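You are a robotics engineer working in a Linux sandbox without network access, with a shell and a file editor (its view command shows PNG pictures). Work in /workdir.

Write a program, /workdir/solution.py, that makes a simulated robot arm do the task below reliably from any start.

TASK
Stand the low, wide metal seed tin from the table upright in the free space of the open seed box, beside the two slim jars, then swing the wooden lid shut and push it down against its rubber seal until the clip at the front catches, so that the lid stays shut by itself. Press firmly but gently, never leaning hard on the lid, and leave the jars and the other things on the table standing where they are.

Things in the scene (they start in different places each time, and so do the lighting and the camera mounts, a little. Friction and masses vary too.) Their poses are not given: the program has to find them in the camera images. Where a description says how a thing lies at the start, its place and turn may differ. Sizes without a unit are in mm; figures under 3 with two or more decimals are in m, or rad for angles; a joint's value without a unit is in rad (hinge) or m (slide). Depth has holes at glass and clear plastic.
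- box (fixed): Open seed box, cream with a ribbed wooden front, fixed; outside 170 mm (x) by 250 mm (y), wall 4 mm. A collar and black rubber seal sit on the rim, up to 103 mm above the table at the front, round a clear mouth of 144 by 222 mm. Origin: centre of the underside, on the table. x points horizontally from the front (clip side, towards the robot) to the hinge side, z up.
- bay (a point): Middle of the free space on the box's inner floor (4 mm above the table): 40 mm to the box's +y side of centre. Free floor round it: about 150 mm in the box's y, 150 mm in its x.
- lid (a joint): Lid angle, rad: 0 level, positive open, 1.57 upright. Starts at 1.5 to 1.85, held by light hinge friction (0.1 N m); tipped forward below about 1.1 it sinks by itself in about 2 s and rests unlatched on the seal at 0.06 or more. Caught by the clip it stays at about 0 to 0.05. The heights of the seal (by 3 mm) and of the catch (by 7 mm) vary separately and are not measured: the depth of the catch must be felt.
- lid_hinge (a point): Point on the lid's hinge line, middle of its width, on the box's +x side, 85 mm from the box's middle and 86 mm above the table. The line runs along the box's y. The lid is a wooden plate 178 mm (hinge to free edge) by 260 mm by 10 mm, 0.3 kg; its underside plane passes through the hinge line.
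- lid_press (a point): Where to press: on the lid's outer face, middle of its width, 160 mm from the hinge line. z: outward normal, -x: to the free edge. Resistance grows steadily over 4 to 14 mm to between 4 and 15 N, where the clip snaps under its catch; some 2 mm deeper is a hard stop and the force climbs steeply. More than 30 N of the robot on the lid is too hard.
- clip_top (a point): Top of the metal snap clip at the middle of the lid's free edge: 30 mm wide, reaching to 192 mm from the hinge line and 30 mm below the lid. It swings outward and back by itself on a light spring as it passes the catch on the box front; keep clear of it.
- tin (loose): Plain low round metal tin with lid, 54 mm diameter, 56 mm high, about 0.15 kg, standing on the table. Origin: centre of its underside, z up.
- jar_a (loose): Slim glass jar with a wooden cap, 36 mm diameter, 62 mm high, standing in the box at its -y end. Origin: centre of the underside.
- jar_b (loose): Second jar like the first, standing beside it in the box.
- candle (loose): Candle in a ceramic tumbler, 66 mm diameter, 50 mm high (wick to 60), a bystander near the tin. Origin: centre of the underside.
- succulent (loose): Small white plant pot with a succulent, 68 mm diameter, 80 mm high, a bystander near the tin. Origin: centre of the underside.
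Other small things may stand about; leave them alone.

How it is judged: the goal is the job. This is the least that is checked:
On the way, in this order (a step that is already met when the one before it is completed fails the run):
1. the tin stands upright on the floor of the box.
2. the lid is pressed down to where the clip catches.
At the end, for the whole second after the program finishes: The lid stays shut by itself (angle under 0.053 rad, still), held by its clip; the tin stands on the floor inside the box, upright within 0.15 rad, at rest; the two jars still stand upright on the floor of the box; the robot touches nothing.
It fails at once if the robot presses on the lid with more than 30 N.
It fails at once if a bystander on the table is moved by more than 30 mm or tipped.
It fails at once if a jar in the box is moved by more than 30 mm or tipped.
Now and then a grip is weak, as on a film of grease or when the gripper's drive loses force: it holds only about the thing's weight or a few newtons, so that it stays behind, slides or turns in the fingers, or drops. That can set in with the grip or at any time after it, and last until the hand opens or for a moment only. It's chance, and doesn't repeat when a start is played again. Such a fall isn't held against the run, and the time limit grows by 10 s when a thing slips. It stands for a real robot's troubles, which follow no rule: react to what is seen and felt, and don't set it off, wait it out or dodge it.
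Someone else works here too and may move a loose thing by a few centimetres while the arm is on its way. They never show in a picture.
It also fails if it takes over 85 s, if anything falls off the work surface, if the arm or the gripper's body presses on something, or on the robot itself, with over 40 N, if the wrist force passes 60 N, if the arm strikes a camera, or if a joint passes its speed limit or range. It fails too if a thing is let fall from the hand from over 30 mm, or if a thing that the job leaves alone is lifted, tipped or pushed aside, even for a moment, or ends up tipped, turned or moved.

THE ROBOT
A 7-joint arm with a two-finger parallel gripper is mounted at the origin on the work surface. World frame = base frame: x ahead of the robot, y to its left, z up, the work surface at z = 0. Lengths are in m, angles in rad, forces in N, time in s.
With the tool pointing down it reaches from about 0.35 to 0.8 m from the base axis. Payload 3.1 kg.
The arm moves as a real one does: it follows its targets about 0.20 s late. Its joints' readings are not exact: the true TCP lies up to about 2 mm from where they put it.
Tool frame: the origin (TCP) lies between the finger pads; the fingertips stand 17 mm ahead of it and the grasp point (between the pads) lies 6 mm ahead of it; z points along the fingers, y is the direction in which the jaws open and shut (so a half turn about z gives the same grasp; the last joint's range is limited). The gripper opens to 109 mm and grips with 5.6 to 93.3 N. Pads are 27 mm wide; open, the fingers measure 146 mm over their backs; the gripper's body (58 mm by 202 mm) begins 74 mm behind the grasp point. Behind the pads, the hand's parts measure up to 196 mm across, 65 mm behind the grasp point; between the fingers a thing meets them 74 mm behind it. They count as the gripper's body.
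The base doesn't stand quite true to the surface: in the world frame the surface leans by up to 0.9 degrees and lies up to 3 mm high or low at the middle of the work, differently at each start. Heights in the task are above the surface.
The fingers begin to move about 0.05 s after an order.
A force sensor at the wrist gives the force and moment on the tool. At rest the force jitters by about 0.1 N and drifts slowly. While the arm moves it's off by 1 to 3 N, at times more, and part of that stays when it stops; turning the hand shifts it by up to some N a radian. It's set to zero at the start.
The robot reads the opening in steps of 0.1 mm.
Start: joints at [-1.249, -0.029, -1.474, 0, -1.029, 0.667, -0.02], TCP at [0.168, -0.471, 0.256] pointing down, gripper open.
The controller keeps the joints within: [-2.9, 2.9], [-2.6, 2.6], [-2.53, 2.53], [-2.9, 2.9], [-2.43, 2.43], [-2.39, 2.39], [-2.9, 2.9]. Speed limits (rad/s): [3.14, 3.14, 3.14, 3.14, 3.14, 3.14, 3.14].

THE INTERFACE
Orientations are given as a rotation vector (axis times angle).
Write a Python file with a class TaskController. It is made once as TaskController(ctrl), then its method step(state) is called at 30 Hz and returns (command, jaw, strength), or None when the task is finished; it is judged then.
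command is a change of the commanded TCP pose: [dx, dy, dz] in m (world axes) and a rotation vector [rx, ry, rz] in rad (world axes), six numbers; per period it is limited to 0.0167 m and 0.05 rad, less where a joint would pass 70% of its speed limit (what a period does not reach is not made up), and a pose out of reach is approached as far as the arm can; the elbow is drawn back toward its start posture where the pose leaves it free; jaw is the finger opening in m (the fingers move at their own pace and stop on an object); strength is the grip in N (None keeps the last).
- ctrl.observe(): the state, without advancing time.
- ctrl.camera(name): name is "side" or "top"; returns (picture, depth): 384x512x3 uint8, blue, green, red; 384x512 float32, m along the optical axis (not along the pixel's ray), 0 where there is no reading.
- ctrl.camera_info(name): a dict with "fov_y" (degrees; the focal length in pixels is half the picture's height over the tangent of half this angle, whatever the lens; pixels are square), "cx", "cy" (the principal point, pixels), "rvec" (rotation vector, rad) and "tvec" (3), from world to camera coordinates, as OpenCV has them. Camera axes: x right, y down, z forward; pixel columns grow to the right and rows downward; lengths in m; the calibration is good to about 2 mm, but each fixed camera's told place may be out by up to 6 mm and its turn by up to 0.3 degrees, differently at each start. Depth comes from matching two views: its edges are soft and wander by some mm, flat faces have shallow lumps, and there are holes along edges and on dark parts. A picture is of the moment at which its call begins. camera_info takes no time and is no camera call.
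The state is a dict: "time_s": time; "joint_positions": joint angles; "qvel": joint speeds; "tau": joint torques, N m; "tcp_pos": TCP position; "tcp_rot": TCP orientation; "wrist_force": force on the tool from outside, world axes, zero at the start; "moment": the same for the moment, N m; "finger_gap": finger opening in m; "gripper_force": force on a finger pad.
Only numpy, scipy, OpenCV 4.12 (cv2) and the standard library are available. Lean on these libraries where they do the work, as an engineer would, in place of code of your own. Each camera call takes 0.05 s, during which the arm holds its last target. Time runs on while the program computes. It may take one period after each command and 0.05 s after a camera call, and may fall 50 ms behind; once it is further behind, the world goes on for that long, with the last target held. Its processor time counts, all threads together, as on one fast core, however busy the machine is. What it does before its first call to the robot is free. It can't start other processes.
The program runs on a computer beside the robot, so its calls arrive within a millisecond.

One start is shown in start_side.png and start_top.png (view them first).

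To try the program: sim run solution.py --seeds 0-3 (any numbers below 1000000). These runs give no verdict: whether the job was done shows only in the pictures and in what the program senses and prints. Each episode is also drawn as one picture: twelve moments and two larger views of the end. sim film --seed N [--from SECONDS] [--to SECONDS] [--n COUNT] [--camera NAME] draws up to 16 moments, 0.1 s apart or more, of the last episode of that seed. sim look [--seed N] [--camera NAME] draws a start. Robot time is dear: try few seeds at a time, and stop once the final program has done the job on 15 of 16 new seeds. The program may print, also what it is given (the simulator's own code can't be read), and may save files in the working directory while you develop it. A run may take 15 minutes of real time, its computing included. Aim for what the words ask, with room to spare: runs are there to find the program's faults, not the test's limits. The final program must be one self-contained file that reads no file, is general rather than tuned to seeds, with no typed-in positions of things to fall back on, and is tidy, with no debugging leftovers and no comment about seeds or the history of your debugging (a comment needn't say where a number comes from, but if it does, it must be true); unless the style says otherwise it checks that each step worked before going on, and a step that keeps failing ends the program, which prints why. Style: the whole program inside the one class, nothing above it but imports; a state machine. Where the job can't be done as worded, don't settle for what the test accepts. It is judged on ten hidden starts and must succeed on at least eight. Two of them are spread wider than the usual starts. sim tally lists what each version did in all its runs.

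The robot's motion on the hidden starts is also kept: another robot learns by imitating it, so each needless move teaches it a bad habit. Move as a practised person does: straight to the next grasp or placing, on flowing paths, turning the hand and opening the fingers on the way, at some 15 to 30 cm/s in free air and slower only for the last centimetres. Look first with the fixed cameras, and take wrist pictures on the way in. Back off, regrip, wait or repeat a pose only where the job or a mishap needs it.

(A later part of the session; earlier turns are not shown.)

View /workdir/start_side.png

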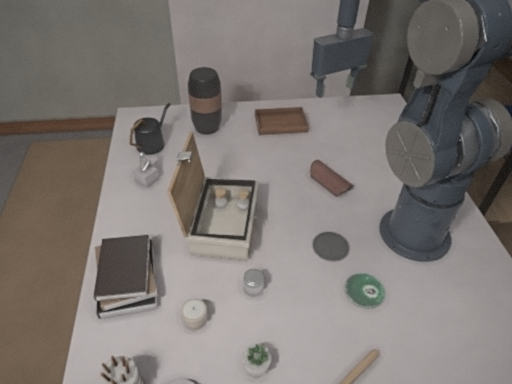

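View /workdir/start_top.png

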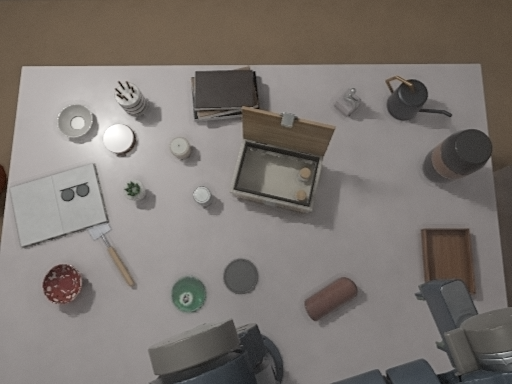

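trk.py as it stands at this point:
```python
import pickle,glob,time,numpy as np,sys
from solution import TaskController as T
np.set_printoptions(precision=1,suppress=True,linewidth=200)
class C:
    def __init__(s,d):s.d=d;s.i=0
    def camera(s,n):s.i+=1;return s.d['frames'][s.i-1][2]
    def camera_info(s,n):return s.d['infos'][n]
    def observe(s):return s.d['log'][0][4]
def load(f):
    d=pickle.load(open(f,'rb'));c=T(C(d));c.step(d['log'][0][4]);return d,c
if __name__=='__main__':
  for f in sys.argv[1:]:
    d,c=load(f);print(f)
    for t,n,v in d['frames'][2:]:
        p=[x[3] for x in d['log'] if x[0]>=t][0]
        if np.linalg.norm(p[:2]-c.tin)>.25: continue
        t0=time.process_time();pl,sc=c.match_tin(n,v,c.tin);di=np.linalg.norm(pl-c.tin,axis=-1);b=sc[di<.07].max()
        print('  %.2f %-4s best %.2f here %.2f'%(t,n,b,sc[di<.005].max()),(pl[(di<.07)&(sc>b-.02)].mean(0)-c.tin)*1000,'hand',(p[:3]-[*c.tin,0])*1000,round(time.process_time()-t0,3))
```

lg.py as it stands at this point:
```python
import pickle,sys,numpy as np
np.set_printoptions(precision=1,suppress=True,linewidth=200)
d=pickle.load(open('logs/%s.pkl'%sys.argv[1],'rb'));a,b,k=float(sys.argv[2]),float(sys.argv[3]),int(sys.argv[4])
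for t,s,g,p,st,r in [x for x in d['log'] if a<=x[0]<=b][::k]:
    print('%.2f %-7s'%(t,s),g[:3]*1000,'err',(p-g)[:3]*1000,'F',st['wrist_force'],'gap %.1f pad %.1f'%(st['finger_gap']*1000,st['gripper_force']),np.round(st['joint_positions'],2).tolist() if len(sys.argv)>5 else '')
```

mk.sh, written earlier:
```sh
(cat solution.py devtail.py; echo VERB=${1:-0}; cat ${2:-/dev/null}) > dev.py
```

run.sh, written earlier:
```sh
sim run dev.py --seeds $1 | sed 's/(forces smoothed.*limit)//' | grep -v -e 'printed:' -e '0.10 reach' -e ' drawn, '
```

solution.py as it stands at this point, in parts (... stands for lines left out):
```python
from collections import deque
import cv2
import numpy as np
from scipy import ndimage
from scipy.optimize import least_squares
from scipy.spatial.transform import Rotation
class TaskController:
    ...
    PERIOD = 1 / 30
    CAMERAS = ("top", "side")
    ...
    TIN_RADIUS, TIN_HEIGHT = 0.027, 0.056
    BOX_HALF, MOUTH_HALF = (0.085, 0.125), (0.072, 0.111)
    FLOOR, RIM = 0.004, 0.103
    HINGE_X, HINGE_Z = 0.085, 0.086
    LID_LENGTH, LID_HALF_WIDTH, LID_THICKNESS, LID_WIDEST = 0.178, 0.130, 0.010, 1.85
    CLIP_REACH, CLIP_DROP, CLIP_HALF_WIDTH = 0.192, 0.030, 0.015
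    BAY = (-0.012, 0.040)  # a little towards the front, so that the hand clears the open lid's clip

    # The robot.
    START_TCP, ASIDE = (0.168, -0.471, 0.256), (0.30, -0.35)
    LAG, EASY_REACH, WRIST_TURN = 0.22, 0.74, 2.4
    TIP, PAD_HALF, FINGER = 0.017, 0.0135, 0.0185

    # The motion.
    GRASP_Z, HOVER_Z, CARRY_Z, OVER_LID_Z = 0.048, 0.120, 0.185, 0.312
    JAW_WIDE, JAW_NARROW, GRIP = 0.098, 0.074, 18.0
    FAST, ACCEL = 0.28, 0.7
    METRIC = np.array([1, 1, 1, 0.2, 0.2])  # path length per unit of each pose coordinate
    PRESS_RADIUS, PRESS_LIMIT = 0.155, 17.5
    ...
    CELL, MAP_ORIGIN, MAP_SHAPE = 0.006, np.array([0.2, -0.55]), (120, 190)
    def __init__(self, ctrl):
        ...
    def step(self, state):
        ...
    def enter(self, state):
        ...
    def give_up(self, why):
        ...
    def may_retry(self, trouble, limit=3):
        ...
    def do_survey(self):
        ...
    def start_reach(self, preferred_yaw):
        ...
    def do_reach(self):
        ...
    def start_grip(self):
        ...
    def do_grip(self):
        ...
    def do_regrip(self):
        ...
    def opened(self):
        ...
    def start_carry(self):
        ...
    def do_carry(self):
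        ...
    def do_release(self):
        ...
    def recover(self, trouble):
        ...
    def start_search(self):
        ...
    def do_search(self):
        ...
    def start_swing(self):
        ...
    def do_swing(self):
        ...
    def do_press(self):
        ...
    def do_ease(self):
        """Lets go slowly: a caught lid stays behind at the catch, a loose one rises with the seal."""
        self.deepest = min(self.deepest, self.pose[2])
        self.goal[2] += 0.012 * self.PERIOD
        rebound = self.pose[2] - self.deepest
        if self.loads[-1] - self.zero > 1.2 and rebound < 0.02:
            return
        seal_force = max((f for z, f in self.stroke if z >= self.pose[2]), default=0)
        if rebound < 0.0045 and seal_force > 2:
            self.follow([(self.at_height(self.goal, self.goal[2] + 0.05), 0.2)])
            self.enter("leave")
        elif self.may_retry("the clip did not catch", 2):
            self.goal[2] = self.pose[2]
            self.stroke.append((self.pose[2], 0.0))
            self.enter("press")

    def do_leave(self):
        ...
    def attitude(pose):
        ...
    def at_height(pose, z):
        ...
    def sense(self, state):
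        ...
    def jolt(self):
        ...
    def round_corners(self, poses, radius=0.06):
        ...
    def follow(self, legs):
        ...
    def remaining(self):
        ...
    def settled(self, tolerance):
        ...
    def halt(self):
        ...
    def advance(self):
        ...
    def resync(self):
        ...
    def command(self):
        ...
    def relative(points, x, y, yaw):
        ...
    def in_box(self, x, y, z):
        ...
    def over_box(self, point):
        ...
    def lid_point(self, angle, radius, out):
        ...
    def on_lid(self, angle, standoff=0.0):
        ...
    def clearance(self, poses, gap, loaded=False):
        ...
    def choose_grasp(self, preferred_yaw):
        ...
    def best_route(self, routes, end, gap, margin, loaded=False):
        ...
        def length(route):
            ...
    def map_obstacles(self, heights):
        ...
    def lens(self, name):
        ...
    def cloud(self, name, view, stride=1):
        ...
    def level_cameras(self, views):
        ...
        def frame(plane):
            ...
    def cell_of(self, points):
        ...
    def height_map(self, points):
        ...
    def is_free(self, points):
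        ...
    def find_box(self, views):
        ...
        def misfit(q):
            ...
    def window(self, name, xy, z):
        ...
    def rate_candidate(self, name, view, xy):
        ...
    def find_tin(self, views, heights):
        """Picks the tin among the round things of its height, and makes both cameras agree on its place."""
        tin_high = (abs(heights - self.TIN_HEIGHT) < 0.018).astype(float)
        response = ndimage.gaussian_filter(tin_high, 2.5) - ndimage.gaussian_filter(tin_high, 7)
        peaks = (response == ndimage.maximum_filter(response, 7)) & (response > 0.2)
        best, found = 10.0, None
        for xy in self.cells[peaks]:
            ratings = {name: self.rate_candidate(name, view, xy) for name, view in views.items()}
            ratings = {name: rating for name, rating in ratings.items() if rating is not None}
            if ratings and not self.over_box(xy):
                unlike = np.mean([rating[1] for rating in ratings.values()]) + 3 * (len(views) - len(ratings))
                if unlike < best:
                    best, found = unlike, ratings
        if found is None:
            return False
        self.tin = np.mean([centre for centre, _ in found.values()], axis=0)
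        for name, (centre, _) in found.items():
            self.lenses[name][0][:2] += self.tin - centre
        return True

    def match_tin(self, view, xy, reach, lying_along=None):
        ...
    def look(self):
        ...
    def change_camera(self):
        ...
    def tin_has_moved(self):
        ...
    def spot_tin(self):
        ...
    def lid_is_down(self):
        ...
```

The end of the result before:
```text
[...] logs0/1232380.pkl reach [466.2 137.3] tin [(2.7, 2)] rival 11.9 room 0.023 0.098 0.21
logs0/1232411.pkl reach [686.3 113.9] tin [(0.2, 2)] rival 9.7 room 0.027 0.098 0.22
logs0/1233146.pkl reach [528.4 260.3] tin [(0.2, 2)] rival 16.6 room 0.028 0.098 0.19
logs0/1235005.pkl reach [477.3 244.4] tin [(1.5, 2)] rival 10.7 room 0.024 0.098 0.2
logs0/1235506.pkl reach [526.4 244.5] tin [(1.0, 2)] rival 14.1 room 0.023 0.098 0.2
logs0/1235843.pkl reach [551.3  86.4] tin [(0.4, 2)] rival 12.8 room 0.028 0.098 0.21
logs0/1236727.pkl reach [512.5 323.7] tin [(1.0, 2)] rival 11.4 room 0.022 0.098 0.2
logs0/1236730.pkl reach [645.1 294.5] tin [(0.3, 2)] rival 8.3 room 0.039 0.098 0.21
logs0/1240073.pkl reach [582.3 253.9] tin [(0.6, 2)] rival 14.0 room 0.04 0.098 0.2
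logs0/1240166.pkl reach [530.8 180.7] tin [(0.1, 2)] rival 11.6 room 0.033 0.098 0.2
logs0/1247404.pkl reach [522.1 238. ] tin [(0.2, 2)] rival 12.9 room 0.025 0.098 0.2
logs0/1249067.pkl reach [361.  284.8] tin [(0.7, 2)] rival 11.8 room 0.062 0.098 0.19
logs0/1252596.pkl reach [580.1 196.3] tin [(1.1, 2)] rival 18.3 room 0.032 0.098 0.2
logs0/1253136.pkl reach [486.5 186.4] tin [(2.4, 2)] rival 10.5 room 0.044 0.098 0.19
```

```bash
cd /workdir; cat > o2.py <<'E'
from trk import *
class D(T):
    def rate_candidate(s,*a):
        r=T.rate_candidate(s,*a)
        if r is not None and r[1]<12: print(a[0],r[0]*1000,round(r[1],1))
        return r
import cv2
o=[]
for f in ('logs0/1221781.pkl','logs0/1236730.pkl'):
    d=pickle.load(open(f,'rb'));c=D(C(d));c.step(d['log'][0][4]);print()
    o.append(np.hstack([x[2][0] for x in d['frames'][:2]]))
cv2.imwrite('pics/h.png',np.vstack(o))
E
python3 o2.py
```

View /workdir/pics/h.png

```text
top [364.2 270.7] 2.3
side [370.2 251.2] 0.6
top [610.4 188. ] 8.9
side [618.4 175.1] 9.3
side [ 831.8 -308.9] 1.2

top [645.9 293.9] 0.3
side [644.3 295.2] 0.2
side [ 892.4 -341.9] 5.3
side [ 893.3 -345.9] 5.9
```

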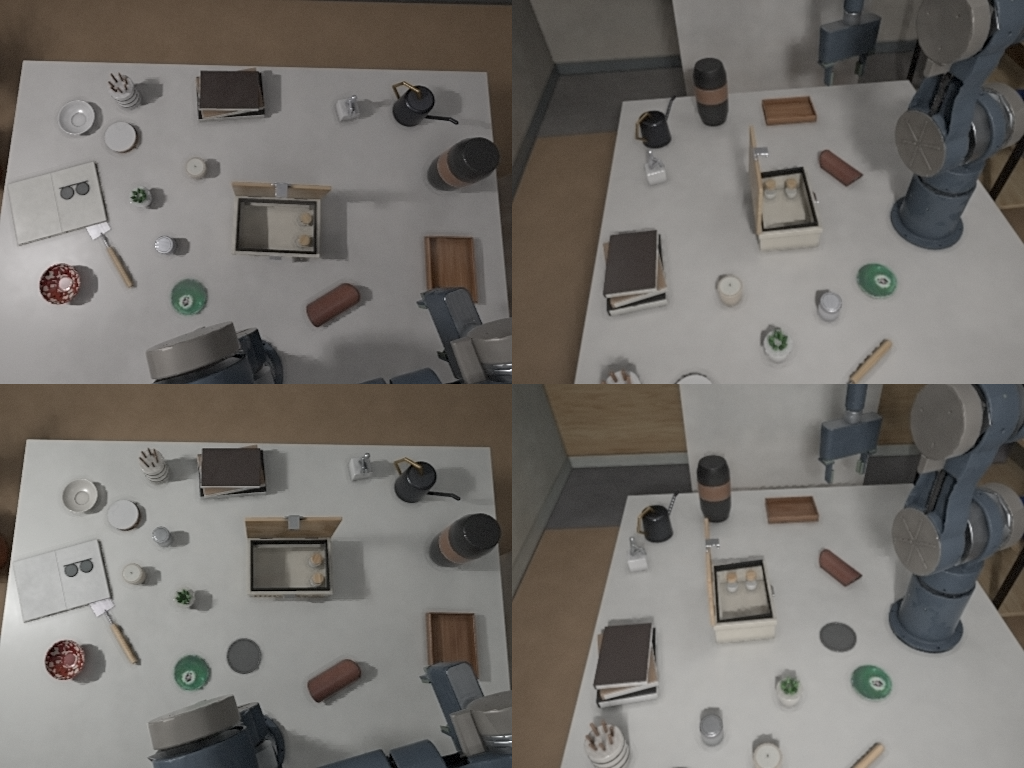

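```bash
cd /workdir; python3 - <<'E'
s=open('solution.py').read()
s=s.replace("LAG, EASY_REACH, WRIST_TURN = 0.22, 0.74, 2.4","LAG, EASY_REACH, REACH, WRIST_TURN = 0.22, 0.74, 0.82, 2.4")
s=s.replace('''        best, found = 10.0, None
''','''        peaks &= np.linalg.norm(self.cells, axis=-1) < self.REACH
        best, found = 10.0, None
''')
s=s.replace("seal_force > 2:","seal_force > 1.8:")
open('solution.py','w').write(s)
E
cat > drop.py <<'E'
_B2=TaskController
class TaskController(_B2):
    dropped=0; short=False; missed=False
    def mode(s): return MODES[round(s.infos['top']['tvec'][2]*1e6)]
    def do_press(s):
        if s.mode()=='short' and not s.short and s.stroke and s.stroke[-1][1]>3.5:
            s.short=True; s.deepest=s.goal[2]=s.pose[2]; return s.enter('ease')
        _B2.do_press(s)
    def on_lid(s,a,standoff=0.0):
        p=_B2.on_lid(s,a,standoff)
        if s.mode()=='miss' and not s.tries: p[2]=0.32
        if s.mode()=='pitch': p[4]=np.clip((s.relative(p,*s.box)[0]-0.07)/0.3,0,0.35)
        return p
    def step(s,st):
        r=_B2.step(s,st)
        if r is not None and s.state=='carry' and s.dropped<4:
            x,y=s.relative(s.pose,*s.box); m=s.mode()
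            if s.dropped or (m=='lift' and s.pose[2]>0.07) or (m=='mid' and s.pose[2]>0.18) or (m=='bay' and y<0.07) or (m=='low' and y<.07 and s.pose[2]<.11):
                if not s.dropped: print('DROP',m,np.round(s.pose,3))
                s.dropped+=1; return r[0],0.058,r[2]
        return r
MODES={1240166:'none',1230113:'none',1232411:'lift',1229359:'mid',1232380:'bay',1221049:'low',1235005:'short',1236727:'miss',1207813:'pitch'}
E
mv logs logs1; mkdir logs; sh mk.sh 0 drop.py; sh run.sh 20,17,9,2,1,5,11,4,7
```

```text
seed 20: ran (18.3 s, 0.23 s of it while the program computed)
  peaks : {'wrist_N': 15.76, 'joint_speed': 0.27}; upsets: ['tin was moved 26 mm at 2.7 s']
    reach@0.1 reach@2.8 grip@4.3 carry@4.7 release@8.2 (z51.1) swing@8.3 press@12.5 ease@15.7 leave@16.4 (rebound 2.7 seal 6.5) finished@17.0
    logs/1240166.pkl box [ 0.45  -0.181  0.001] lid 1.87 tin [0.51  0.196] peak press 15.3 min pad 18.0 {}
seed 17: ran (19.26 s, 0.24 s of it while the program computed)
  peaks : {'wrist_N': 18.25, 'joint_speed': 0.29}
    reach@0.1 grip@4.6 carry@4.9 release@8.8 (z52.5) swing@8.9 press@12.8 ease@16.7 leave@17.4 (rebound 2.6 seal 8.5) finished@18.0
    logs/1230113.pkl box [ 0.499 -0.179 -0.121] lid 1.71 tin [0.427 0.33 ] peak press 17.4 min pad 18.0 {}
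seed 9: ran (21.31 s, 0.24 s of it while the program computed)
  peaks : {'wrist_N': 15.15, 'joint_speed': 0.31}; upsets: ['tin was moved 22 mm at 4.2 s']
    DROP lift [0.664 0.103 0.073 1.721 0.   ]
    reach@0.1 reach@4.2 grip@5.2 carry@5.6 search@6.3 reach@6.6 grip@8.0 carry@8.3 release@11.8 (z52.5) swing@12.0 press@16.0 ease@18.7 leave@19.4 (rebound 2.7 seal 7.6) finished@20.0
    logs/1232411.pkl box [ 0.57  -0.165  0.15 ] lid 1.81 tin [0.672 0.114] peak press 14.9 min pad 0.0 {'the tin slipped from the fingers': 1}
seed 2: ran (16.07 s, 0.3 s of it while the program computed)
  peaks : {'wrist_N': 4.57, 'joint_speed': 0.24}; upsets: ['tin was moved 19 mm at 3.5 s']
    DROP mid [0.581 0.31  0.181 1.275 0.   ]
    Stopping: the tin fell and lies on its side; the lid is left open
    reach@0.1 reach@3.7 grip@4.8 carry@5.1 search@5.5 reach@6.5 grip@8.2 carry@8.5 search@9.0 reach@10.1 grip@11.9 carry@12.2 search@13.5 finished@14.6
    logs/1229359.pkl box [ 0.439 -0.283 -0.299] lid 1.54 tin [0.588 0.343] peak press 0.0 min pad 0.0 {'the tin slipped from the fingers': 3}
seed 1: ran (11.32 s, 0.29 s of it while the program computed)
  peaks : {'wrist_N': 6.63, 'joint_speed': 0.45}
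    DROP bay [ 0.491 -0.014  0.186  1.686  0.   ]
    Stopping: the tin fell and lies on its side; the lid is left open
    reach@0.1 grip@3.9 carry@4.3 search@6.3 finished@9.9
    logs/1232380.pkl box [ 0.517 -0.079  0.283] lid 1.64 tin [0.466 0.137] peak press 0.0 min pad 0.0 {'the tin slipped from the fingers': 1}
seed 5: ran (17.25 s, 0.23 s of it while the program computed)
  peaks : {'wrist_N': 27.04, 'joint_speed': 0.28}
    DROP low [ 0.533 -0.064  0.105  1.42   0.   ]
    reach@0.1 grip@4.2 carry@4.5 release@6.7 (z78.5) search@6.9 swing@7.8 press@10.5 ease@14.6 leave@15.3 (rebound 2.5 seal 10.3) finished@15.9
    logs/1221049.pkl box [ 0.54  -0.106 -0.152] lid 1.51 tin [ 0.523 -0.057] peak press 19.1 min pad 0.0 {}
seed 11: ran (16.38 s, 0.23 s of it while the program computed)
  peaks : {'wrist_N': 16.89, 'joint_speed': 0.25}
    reach@0.1 grip@4.4 carry@4.7 release@8.9 (z49.6) swing@9.1 press@12.7 ease@14.1 leave@14.4 (rebound 0.9 seal 3.0) finished@15.1
    logs/1235005.pkl box [ 0.383 -0.269 -0.332] lid 1.55 tin [0.477 0.244] peak press 3.8 min pad 18.0 {}
seed 4: ran (20.41 s, 0.23 s of it while the program computed)
  peaks : {'wrist_N': 14.42, 'joint_speed': 0.27}
    reach@0.1 grip@4.6 carry@4.9 release@8.3 (z52.5) swing@8.5 swing@11.6 press@15.2 ease@17.8 leave@18.5 (rebound 2.9 seal 5.9) finished@19.1
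    logs/1236727.pkl box [ 0.477 -0.044 -0.313] lid 1.85 tin [0.513 0.324] peak press 14.1 min pad 18.0 {'the lid did not come down': 1}
seed 7: ran (18.77 s, 0.25 s of it while the program computed)
  peaks : {'wrist_N': 19.43, 'joint_speed': 0.23}
    reach@0.1 grip@4.5 carry@4.9 release@7.9 (z52.3) swing@8.1 press@12.2 ease@16.2 leave@16.9 (rebound 2.7 seal 9.4) finished@17.5
    logs/1207813.pkl box [ 0.527 -0.006 -0.199] lid 1.78 tin [0.561 0.257] peak press 18.1 min pad 18.0 {}
9 run
```

```bash
cd /workdir; python3 lg.py 1229359 4.9 5.6 1; echo; python3 lg.py 1229359 8.3 9.1 1; echo;  python3 lg.py 1229359 12.1 13.5 2; python3 lg.py 1221049 6.2 7 1; sim film --seed 1 --from 5.8 --to 7.3 --n 16; sim film --seed 2 --from 12.9 --to 14.4 --n 16
```

```text
4.92 grip    [588.7 333.8  48. ] err [0.1 0.1 1.1] F [ 0.3  1.  -0.2] gap 82.4 pad 0.0 
4.95 grip    [588.7 333.8  48. ] err [0.1 0.1 1. ] F [ 0.   1.2 -0.2] gap 76.2 pad 0.0 
4.98 grip    [588.7 333.8  48. ] err [-0.  -0.1  0.8] F [-0.6 -0.6 -0.9] gap 69.5 pad 0.0 
5.02 grip    [588.7 333.8  48. ] err [-0.3 -0.2  0.5] F [-1.   0.7 -0.7] gap 62.9 pad 0.0 
5.05 grip    [588.7 333.8  48. ] err [-0.2 -0.3  0.3] F [-0.4  0.3  0. ] gap 56.2 pad 0.2 
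5.08 carry   [588.7 333.8  48.8] err [-0.  -0.  -0.5] F [-0.1  1.4  0.3] gap 53.5 pad 18.0 
5.12 carry   [588.7 333.8  50.3] err [ 0.1  0.  -2.1] F [-0.1  0.4  1.5] gap 53.5 pad 18.0 
5.15 carry   [588.7 333.8  52.7] err [ 0.1  0.  -4.4] F [-0.6  0.7  2.1] gap 53.5 pad 18.0 
5.18 carry   [588.7 333.8  55.8] err [ 0.1  0.  -7.5] F [-0.6  1.   2.3] gap 53.5 pad 18.0 
5.22 carry   [588.7 333.8  59.7] err [  0.1   0.  -11.4] F [-0.4  1.1  1.9] gap 53.5 pad 18.0 
5.25 carry   [588.7 333.8  64.3] err [  0.1   0.  -16. ] F [0.6 1.2 0.4] gap 53.5 pad 18.0 
5.28 carry   [588.7 333.8  69.8] err [ -0.3  -0.1 -21.4] F [ 0.5  1.4 -0.8] gap 53.2 pad 9.0 
5.32 carry   [588.7 333.8  76. ] err [ -0.9  -0.5 -27.2] F [ 0.9  1.6 -2.9] gap 53.2 pad 6.7 
5.35 carry   [588.7 333.8  83. ] err [ -1.9  -1.  -33. ] F [ 0.1  1.4 -3.1] gap 53.2 pad 6.3 
5.38 carry   [588.7 333.8  90.8] err [ -2.7  -1.4 -38.3] F [-0.7  1.4 -3.6] gap 53.2 pad 6.2 
5.42 carry   [588.7 333.8  99.4] err [ -2.9  -1.4 -43.2] F [-1.5  1.7 -2.9] gap 53.2 pad 6.1 
5.45 carry   [588.7 333.8 108.7] err [ -2.7  -1.3 -47.7] F [-0.7  0.1 -2.8] gap 53.2 pad 6.1 
5.48 carry   [588.7 333.8 118. ] err [ -2.2  -1.  -51.2] F [-1.   1.5 -2.7] gap 53.1 pad 6.1 
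5.52 carry   [588.7 333.8 127.4] err [ -1.6  -0.6 -53.9] F [-1.8  0.3 -1. ] gap 48.5 pad 0.0 
5.55 search  [588.7 333.8 128.2] err [ -0.9  -0.1 -47.2] F [-0.8  1.5 -1.2] gap 35.0 pad 0.0 
5.58 search  [588.7 333.8 129.7] err [ -0.3   0.3 -40.7] F [-1.6  2.8 -0.5] gap 21.5 pad 0.0 

8.32 grip    [589.  338.8  48. ] err [0.3 0.2 1.3] F [ 0.2  1.2 -0.2] gap 88.5 pad 0.0 
8.35 grip    [589.  338.8  48. ] err [0.6 0.4 1.4] F [0.3 1.2 0.1] gap 82.4 pad 0.0 
8.38 grip    [589.  338.8  48. ] err [0.6 0.4 1.3] F [-0.1  0.9  0. ] gap 76.2 pad 0.0 
8.42 grip    [589.  338.8  48. ] err [0.6 0.4 1.2] F [ 0.   0.9 -0.2] gap 69.5 pad 0.0 
8.45 grip    [589.  338.8  48. ] err [0.3 0.1 0.9] F [ 0.2 -1.1 -0.7] gap 62.9 pad 0.0 
8.48 grip    [589.  338.8  48. ] err [0.3 0.1 0.7] F [0.1 0.7 0.6] gap 56.2 pad 0.6 
8.52 carry   [589.  338.8  48.8] err [ 0.4  0.2 -0.1] F [-0.2  1.   0.6] gap 53.2 pad 18.0 
8.55 carry   [589.  338.8  50.3] err [ 0.5  0.3 -1.7] F [0.  0.4 2.1] gap 53.2 pad 18.0 
8.58 carry   [589.  338.8  52.7] err [ 0.5  0.3 -4. ] F [-0.3  0.5  2.9] gap 53.2 pad 18.0 
8.62 carry   [589.  338.8  55.8] err [ 0.5  0.3 -7.1] F [-0.6  0.7  2.7] gap 53.2 pad 18.0 
8.65 carry   [589.  338.8  59.7] err [  0.5   0.3 -11. ] F [0.2 1.  2. ] gap 53.2 pad 18.0 
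8.68 carry   [589.  338.8  64.3] err [  0.5   0.3 -15.7] F [1.1 1.3 1.1] gap 53.2 pad 18.0 
8.72 carry   [589.  338.8  69.8] err [  0.1   0.2 -21.1] F [ 1.5  1.8 -1.5] gap 53.2 pad 18.0 
8.75 carry   [589.  338.8  76. ] err [ -0.9  -0.4 -27.2] F [ 1.3  1.4 -3.6] gap 53.2 pad 18.0 
8.78 carry   [589.  338.8  83. ] err [ -2.4  -1.2 -33.4] F [-0.2  0.7 -4.1] gap 53.2 pad 18.0 
8.82 carry   [589.  338.8  90.8] err [ -3.7  -1.9 -39.2] F [-0.7 -0.2 -4.3] gap 53.2 pad 18.0 
8.85 carry   [589.  338.8  99.4] err [ -4.3  -2.2 -44.3] F [-1.6  0.2 -4. ] gap 53.1 pad 18.0 
8.88 carry   [589.  338.8 108.7] err [ -3.9  -1.9 -48.8] F [-1.1  0.5 -4.1] gap 53.1 pad 18.0 
8.92 carry   [589.  338.8 118.1] err [ -3.   -1.3 -52.2] F [-0.7  1.1 -4. ] gap 52.9 pad 18.0 
8.95 carry   [589.  338.8 127.4] err [ -2.   -0.7 -54.5] F [-1.8  0.6 -1.9] gap 49.2 pad 0.0 
8.98 search  [589.  338.8 128.2] err [ -1.   -0.1 -47.3] F [-0.4  0.6 -1.1] gap 35.7 pad 0.0 
9.02 search  [589.  338.8 129.7] err [ -0.1   0.4 -40.5] F [-0.9  1.  -0.9] gap 22.2 pad 0.0 
9.05 search  [589.  338.8 132.1] err [  0.5   0.9 -34.1] F [-0.2  0.2  0.1] gap 16.5 pad 0.0 
9.08 search  [589.  338.8 135.2] err [  1.2   1.3 -28.5] F [-0.3  0.  -0.1] gap 20.2 pad 0.0 

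12.12 grip    [587.8 343.4  48. ] err [0.4 0.5 1.2] F [ 0.3  1.1 -0.3] gap 76.2 pad 0.0 
12.18 grip    [587.8 343.4  48. ] err [0.1 0.2 0.7] F [ 0.1 -0.6 -0.2] gap 62.9 pad 0.0 
12.25 carry   [587.8 343.4  48.8] err [ 0.3  0.3 -0.3] F [0.1 1.2 0.2] gap 53.2 pad 18.0 
12.32 carry   [587.8 343.4  52.7] err [ 0.4  0.4 -4.2] F [-0.3  0.5  2.6] gap 53.2 pad 18.0 
12.38 carry   [587.8 343.4  59.7] err [  0.4   0.4 -11.2] F [0.4 1.2 1.7] gap 53.2 pad 18.0 
12.45 carry   [587.8 343.4  69.8] err [ -0.2   0.1 -21.3] F [ 0.9  1.5 -2. ] gap 53.2 pad 18.0 
12.52 carry   [587.8 343.4  83. ] err [ -2.6  -1.2 -33.4] F [ 0.3 -0.2 -4.9] gap 53.2 pad 18.0 
12.58 carry   [587.8 343.4  99.4] err [ -4.1  -1.9 -44. ] F [-1.  -0.1 -5.2] gap 53.2 pad 18.0 
12.65 carry   [587.8 343.4 118. ] err [ -2.8  -1.  -51.9] F [ 0.1  0.7 -3.1] gap 53.2 pad 18.0 
12.72 carry   [587.7 342.8 136.7] err [ -0.8   0.6 -56. ] F [ 1.3  0.6 -2.4] gap 53.2 pad 18.0 
12.78 carry   [586.6 338.7 154.3] err [  1.1   5.4 -56.8] F [ 1.4  2.5 -2.4] gap 53.2 pad 18.0 
12.85 carry   [584.7 331.1 167.4] err [  3.4  13.4 -52. ] F [ 0.6  3.8 -1.5] gap 53.2 pad 18.0 
12.92 carry   [582.1 320.7 176.5] err [  6.   23.1 -43.3] F [-1.4  3.3 -1.8] gap 53.2 pad 18.0 
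12.98 carry   [578.6 307.  182.4] err [  8.9  32.9 -32.9] F [ 1.   0.9 -1.3] gap 53.2 pad 18.0 
13.05 carry   [574.2 289.7 184.9] err [ 11.9  43.3 -22. ] F [ 0.3  2.7 -0.8] gap 53.2 pad 18.0 
13.12 carry   [569.6 271.6 185. ] err [ 14.6  51.9 -11.1] F [ 1.6  3.1 -0.6] gap 53.2 pad 18.0 
13.18 carry   [565.  253.5 185. ] err [15.7 56.8 -3.6] F [ 0.8  1.3 -1.7] gap 53.2 pad 18.0 
13.25 carry   [560.4 235.4 185. ] err [16.5 59.1  0.4] F [0.3 3.4 0.6] gap 53.9 pad 0.0 
13.32 carry   [555.8 217.3 185. ] err [16.8 60.   2.7] F [ 0.8  2.5 -0.2] gap 57.0 pad 0.0 
13.38 carry   [551.2 199.2 185. ] err [17.2 60.4  4. ] F [ 0.7  0.8 -1.1] gap 57.0 pad 0.0 
13.45 carry   [546.6 181.1 185. ] err [17.3 60.4  4.6] F [-0.5  1.1 -0.2] gap 48.3 pad 0.0 
6.20 carry   [533.9 -65.1 114. ] err [ 1.6  4.2 39.8] F [-1.2 -3.  -0.8] gap 53.6 pad 18.0 
6.23 carry   [533.9 -65.1 108. ] err [ 0.9  2.9 39.6] F [-1.9 -2.  -1.2] gap 53.6 pad 18.0 
6.27 carry   [533.9 -65.1 102. ] err [ 0.1  2.1 39.2] F [-1.6 -0.6 -2.1] gap 53.6 pad 18.0 
6.30 carry   [533.9 -65.1  96. ] err [-0.5  1.6 38.8] F [-2.7 -1.4 -2.1] gap 53.6 pad 18.0 
6.33 carry   [533.9 -65.1  90.5] err [-0.8  1.4 38. ] F [-1.8 -1.6 -2.1] gap 53.6 pad 18.0 
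6.37 carry   [533.9 -65.1  85.9] err [-0.8  1.3 36.4] F [-0.8 -1.1 -2.3] gap 53.6 pad 18.0 
6.40 carry   [533.9 -65.1  82.2] err [-0.7  1.2 34.1] F [-1.1 -1.4 -2.1] gap 53.6 pad 18.0 
6.43 carry   [533.9 -65.1  79.4] err [-0.6  1.2 31. ] F [-0.4 -1.5 -2.2] gap 53.6 pad 18.0 
6.47 carry   [533.9 -65.1  77.5] err [-0.5  1.1 27.1] F [-0.2 -2.  -2.4] gap 53.6 pad 18.0 
6.50 carry   [533.9 -65.1  75.8] err [-0.7  1.  23.3] F [ 0.4 -2.1 -2.6] gap 53.6 pad 18.0 
6.53 carry   [533.9 -65.1  74.2] err [-1.1  1.  19.8] F [-0.4 -1.5 -2.7] gap 54.4 pad 0.1 
6.57 carry   [533.9 -65.1  72.5] err [-1.4  1.  16.9] F [-0.7 -1.8 -1.4] gap 56.2 pad 0.0 
6.60 carry   [533.9 -65.1  70.8] err [-1.6  0.9 14.8] F [-1.2 -0.8 -1.5] gap 57.1 pad 0.0 
6.63 carry   [533.9 -65.1  69.2] err [-1.5  0.8 13.5] F [-0.9 -0.9 -0.9] gap 57.6 pad 0.0 
6.67 carry   [533.9 -65.1  67.5] err [-1.1  0.7 12.7] F [-0.1 -0.2  0. ] gap 57.0 pad 0.0 
6.70 release [533.9 -65.1  78.5] err [-0.8  0.7  0. ] F [-3.3 -0.9 26.6] gap 53.5 pad 15.2 
6.73 release [533.9 -65.1  78.5] err [0.1 1.2 0.1] F [-5.9  2.4 22.5] gap 48.5 pad 10.8 
6.77 release [533.9 -65.1  78.5] err [1.8 1.2 0.3] F [-5.4  1.1 28.1] gap 46.3 pad 12.8 
6.80 release [533.9 -65.1  78.5] err [ 2.5  0.6 -0.1] F [-3.2 -1.8 26.6] gap 49.9 pad 13.5 
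6.83 release [533.9 -65.1  78.5] err [ 3.   0.4 -0.4] F [-1.2 -0.2 25.4] gap 55.2 pad 13.4 
6.87 release [533.9 -65.1  78.5] err [ 3.5  0.4 -0.4] F [ 0.3 -0.  12.8] gap 61.1 pad 6.5 
6.90 search  [533.9 -65.1  79.3] err [ 3.1  0.6 -1.5] F [ 0.1 -0.1  9. ] gap 67.1 pad 4.8 
6.93 search  [533.9 -65.1  80.9] err [ 2.5  0.6 -3.3] F [-0.8  0.4  8.5] gap 70.6 pad 4.8 
6.97 search  [533.9 -65.1  83.2] err [ 2.4  0.4 -5.6] F [-1.  -0.8  5.5] gap 72.3 pad 3.1 
7.00 search  [533.9 -65.1  86.3] err [ 2.6  0.3 -8.6] F [-0.1 -1.1  3.3] gap 73.2 pad 1.6 
picture: /workdir/pics/part_0_1.png
picture: /workdir/pics/part_1_2.png
```

View /workdir/pics/part_0_1.png

View /workdir/pics/part_1_2.png

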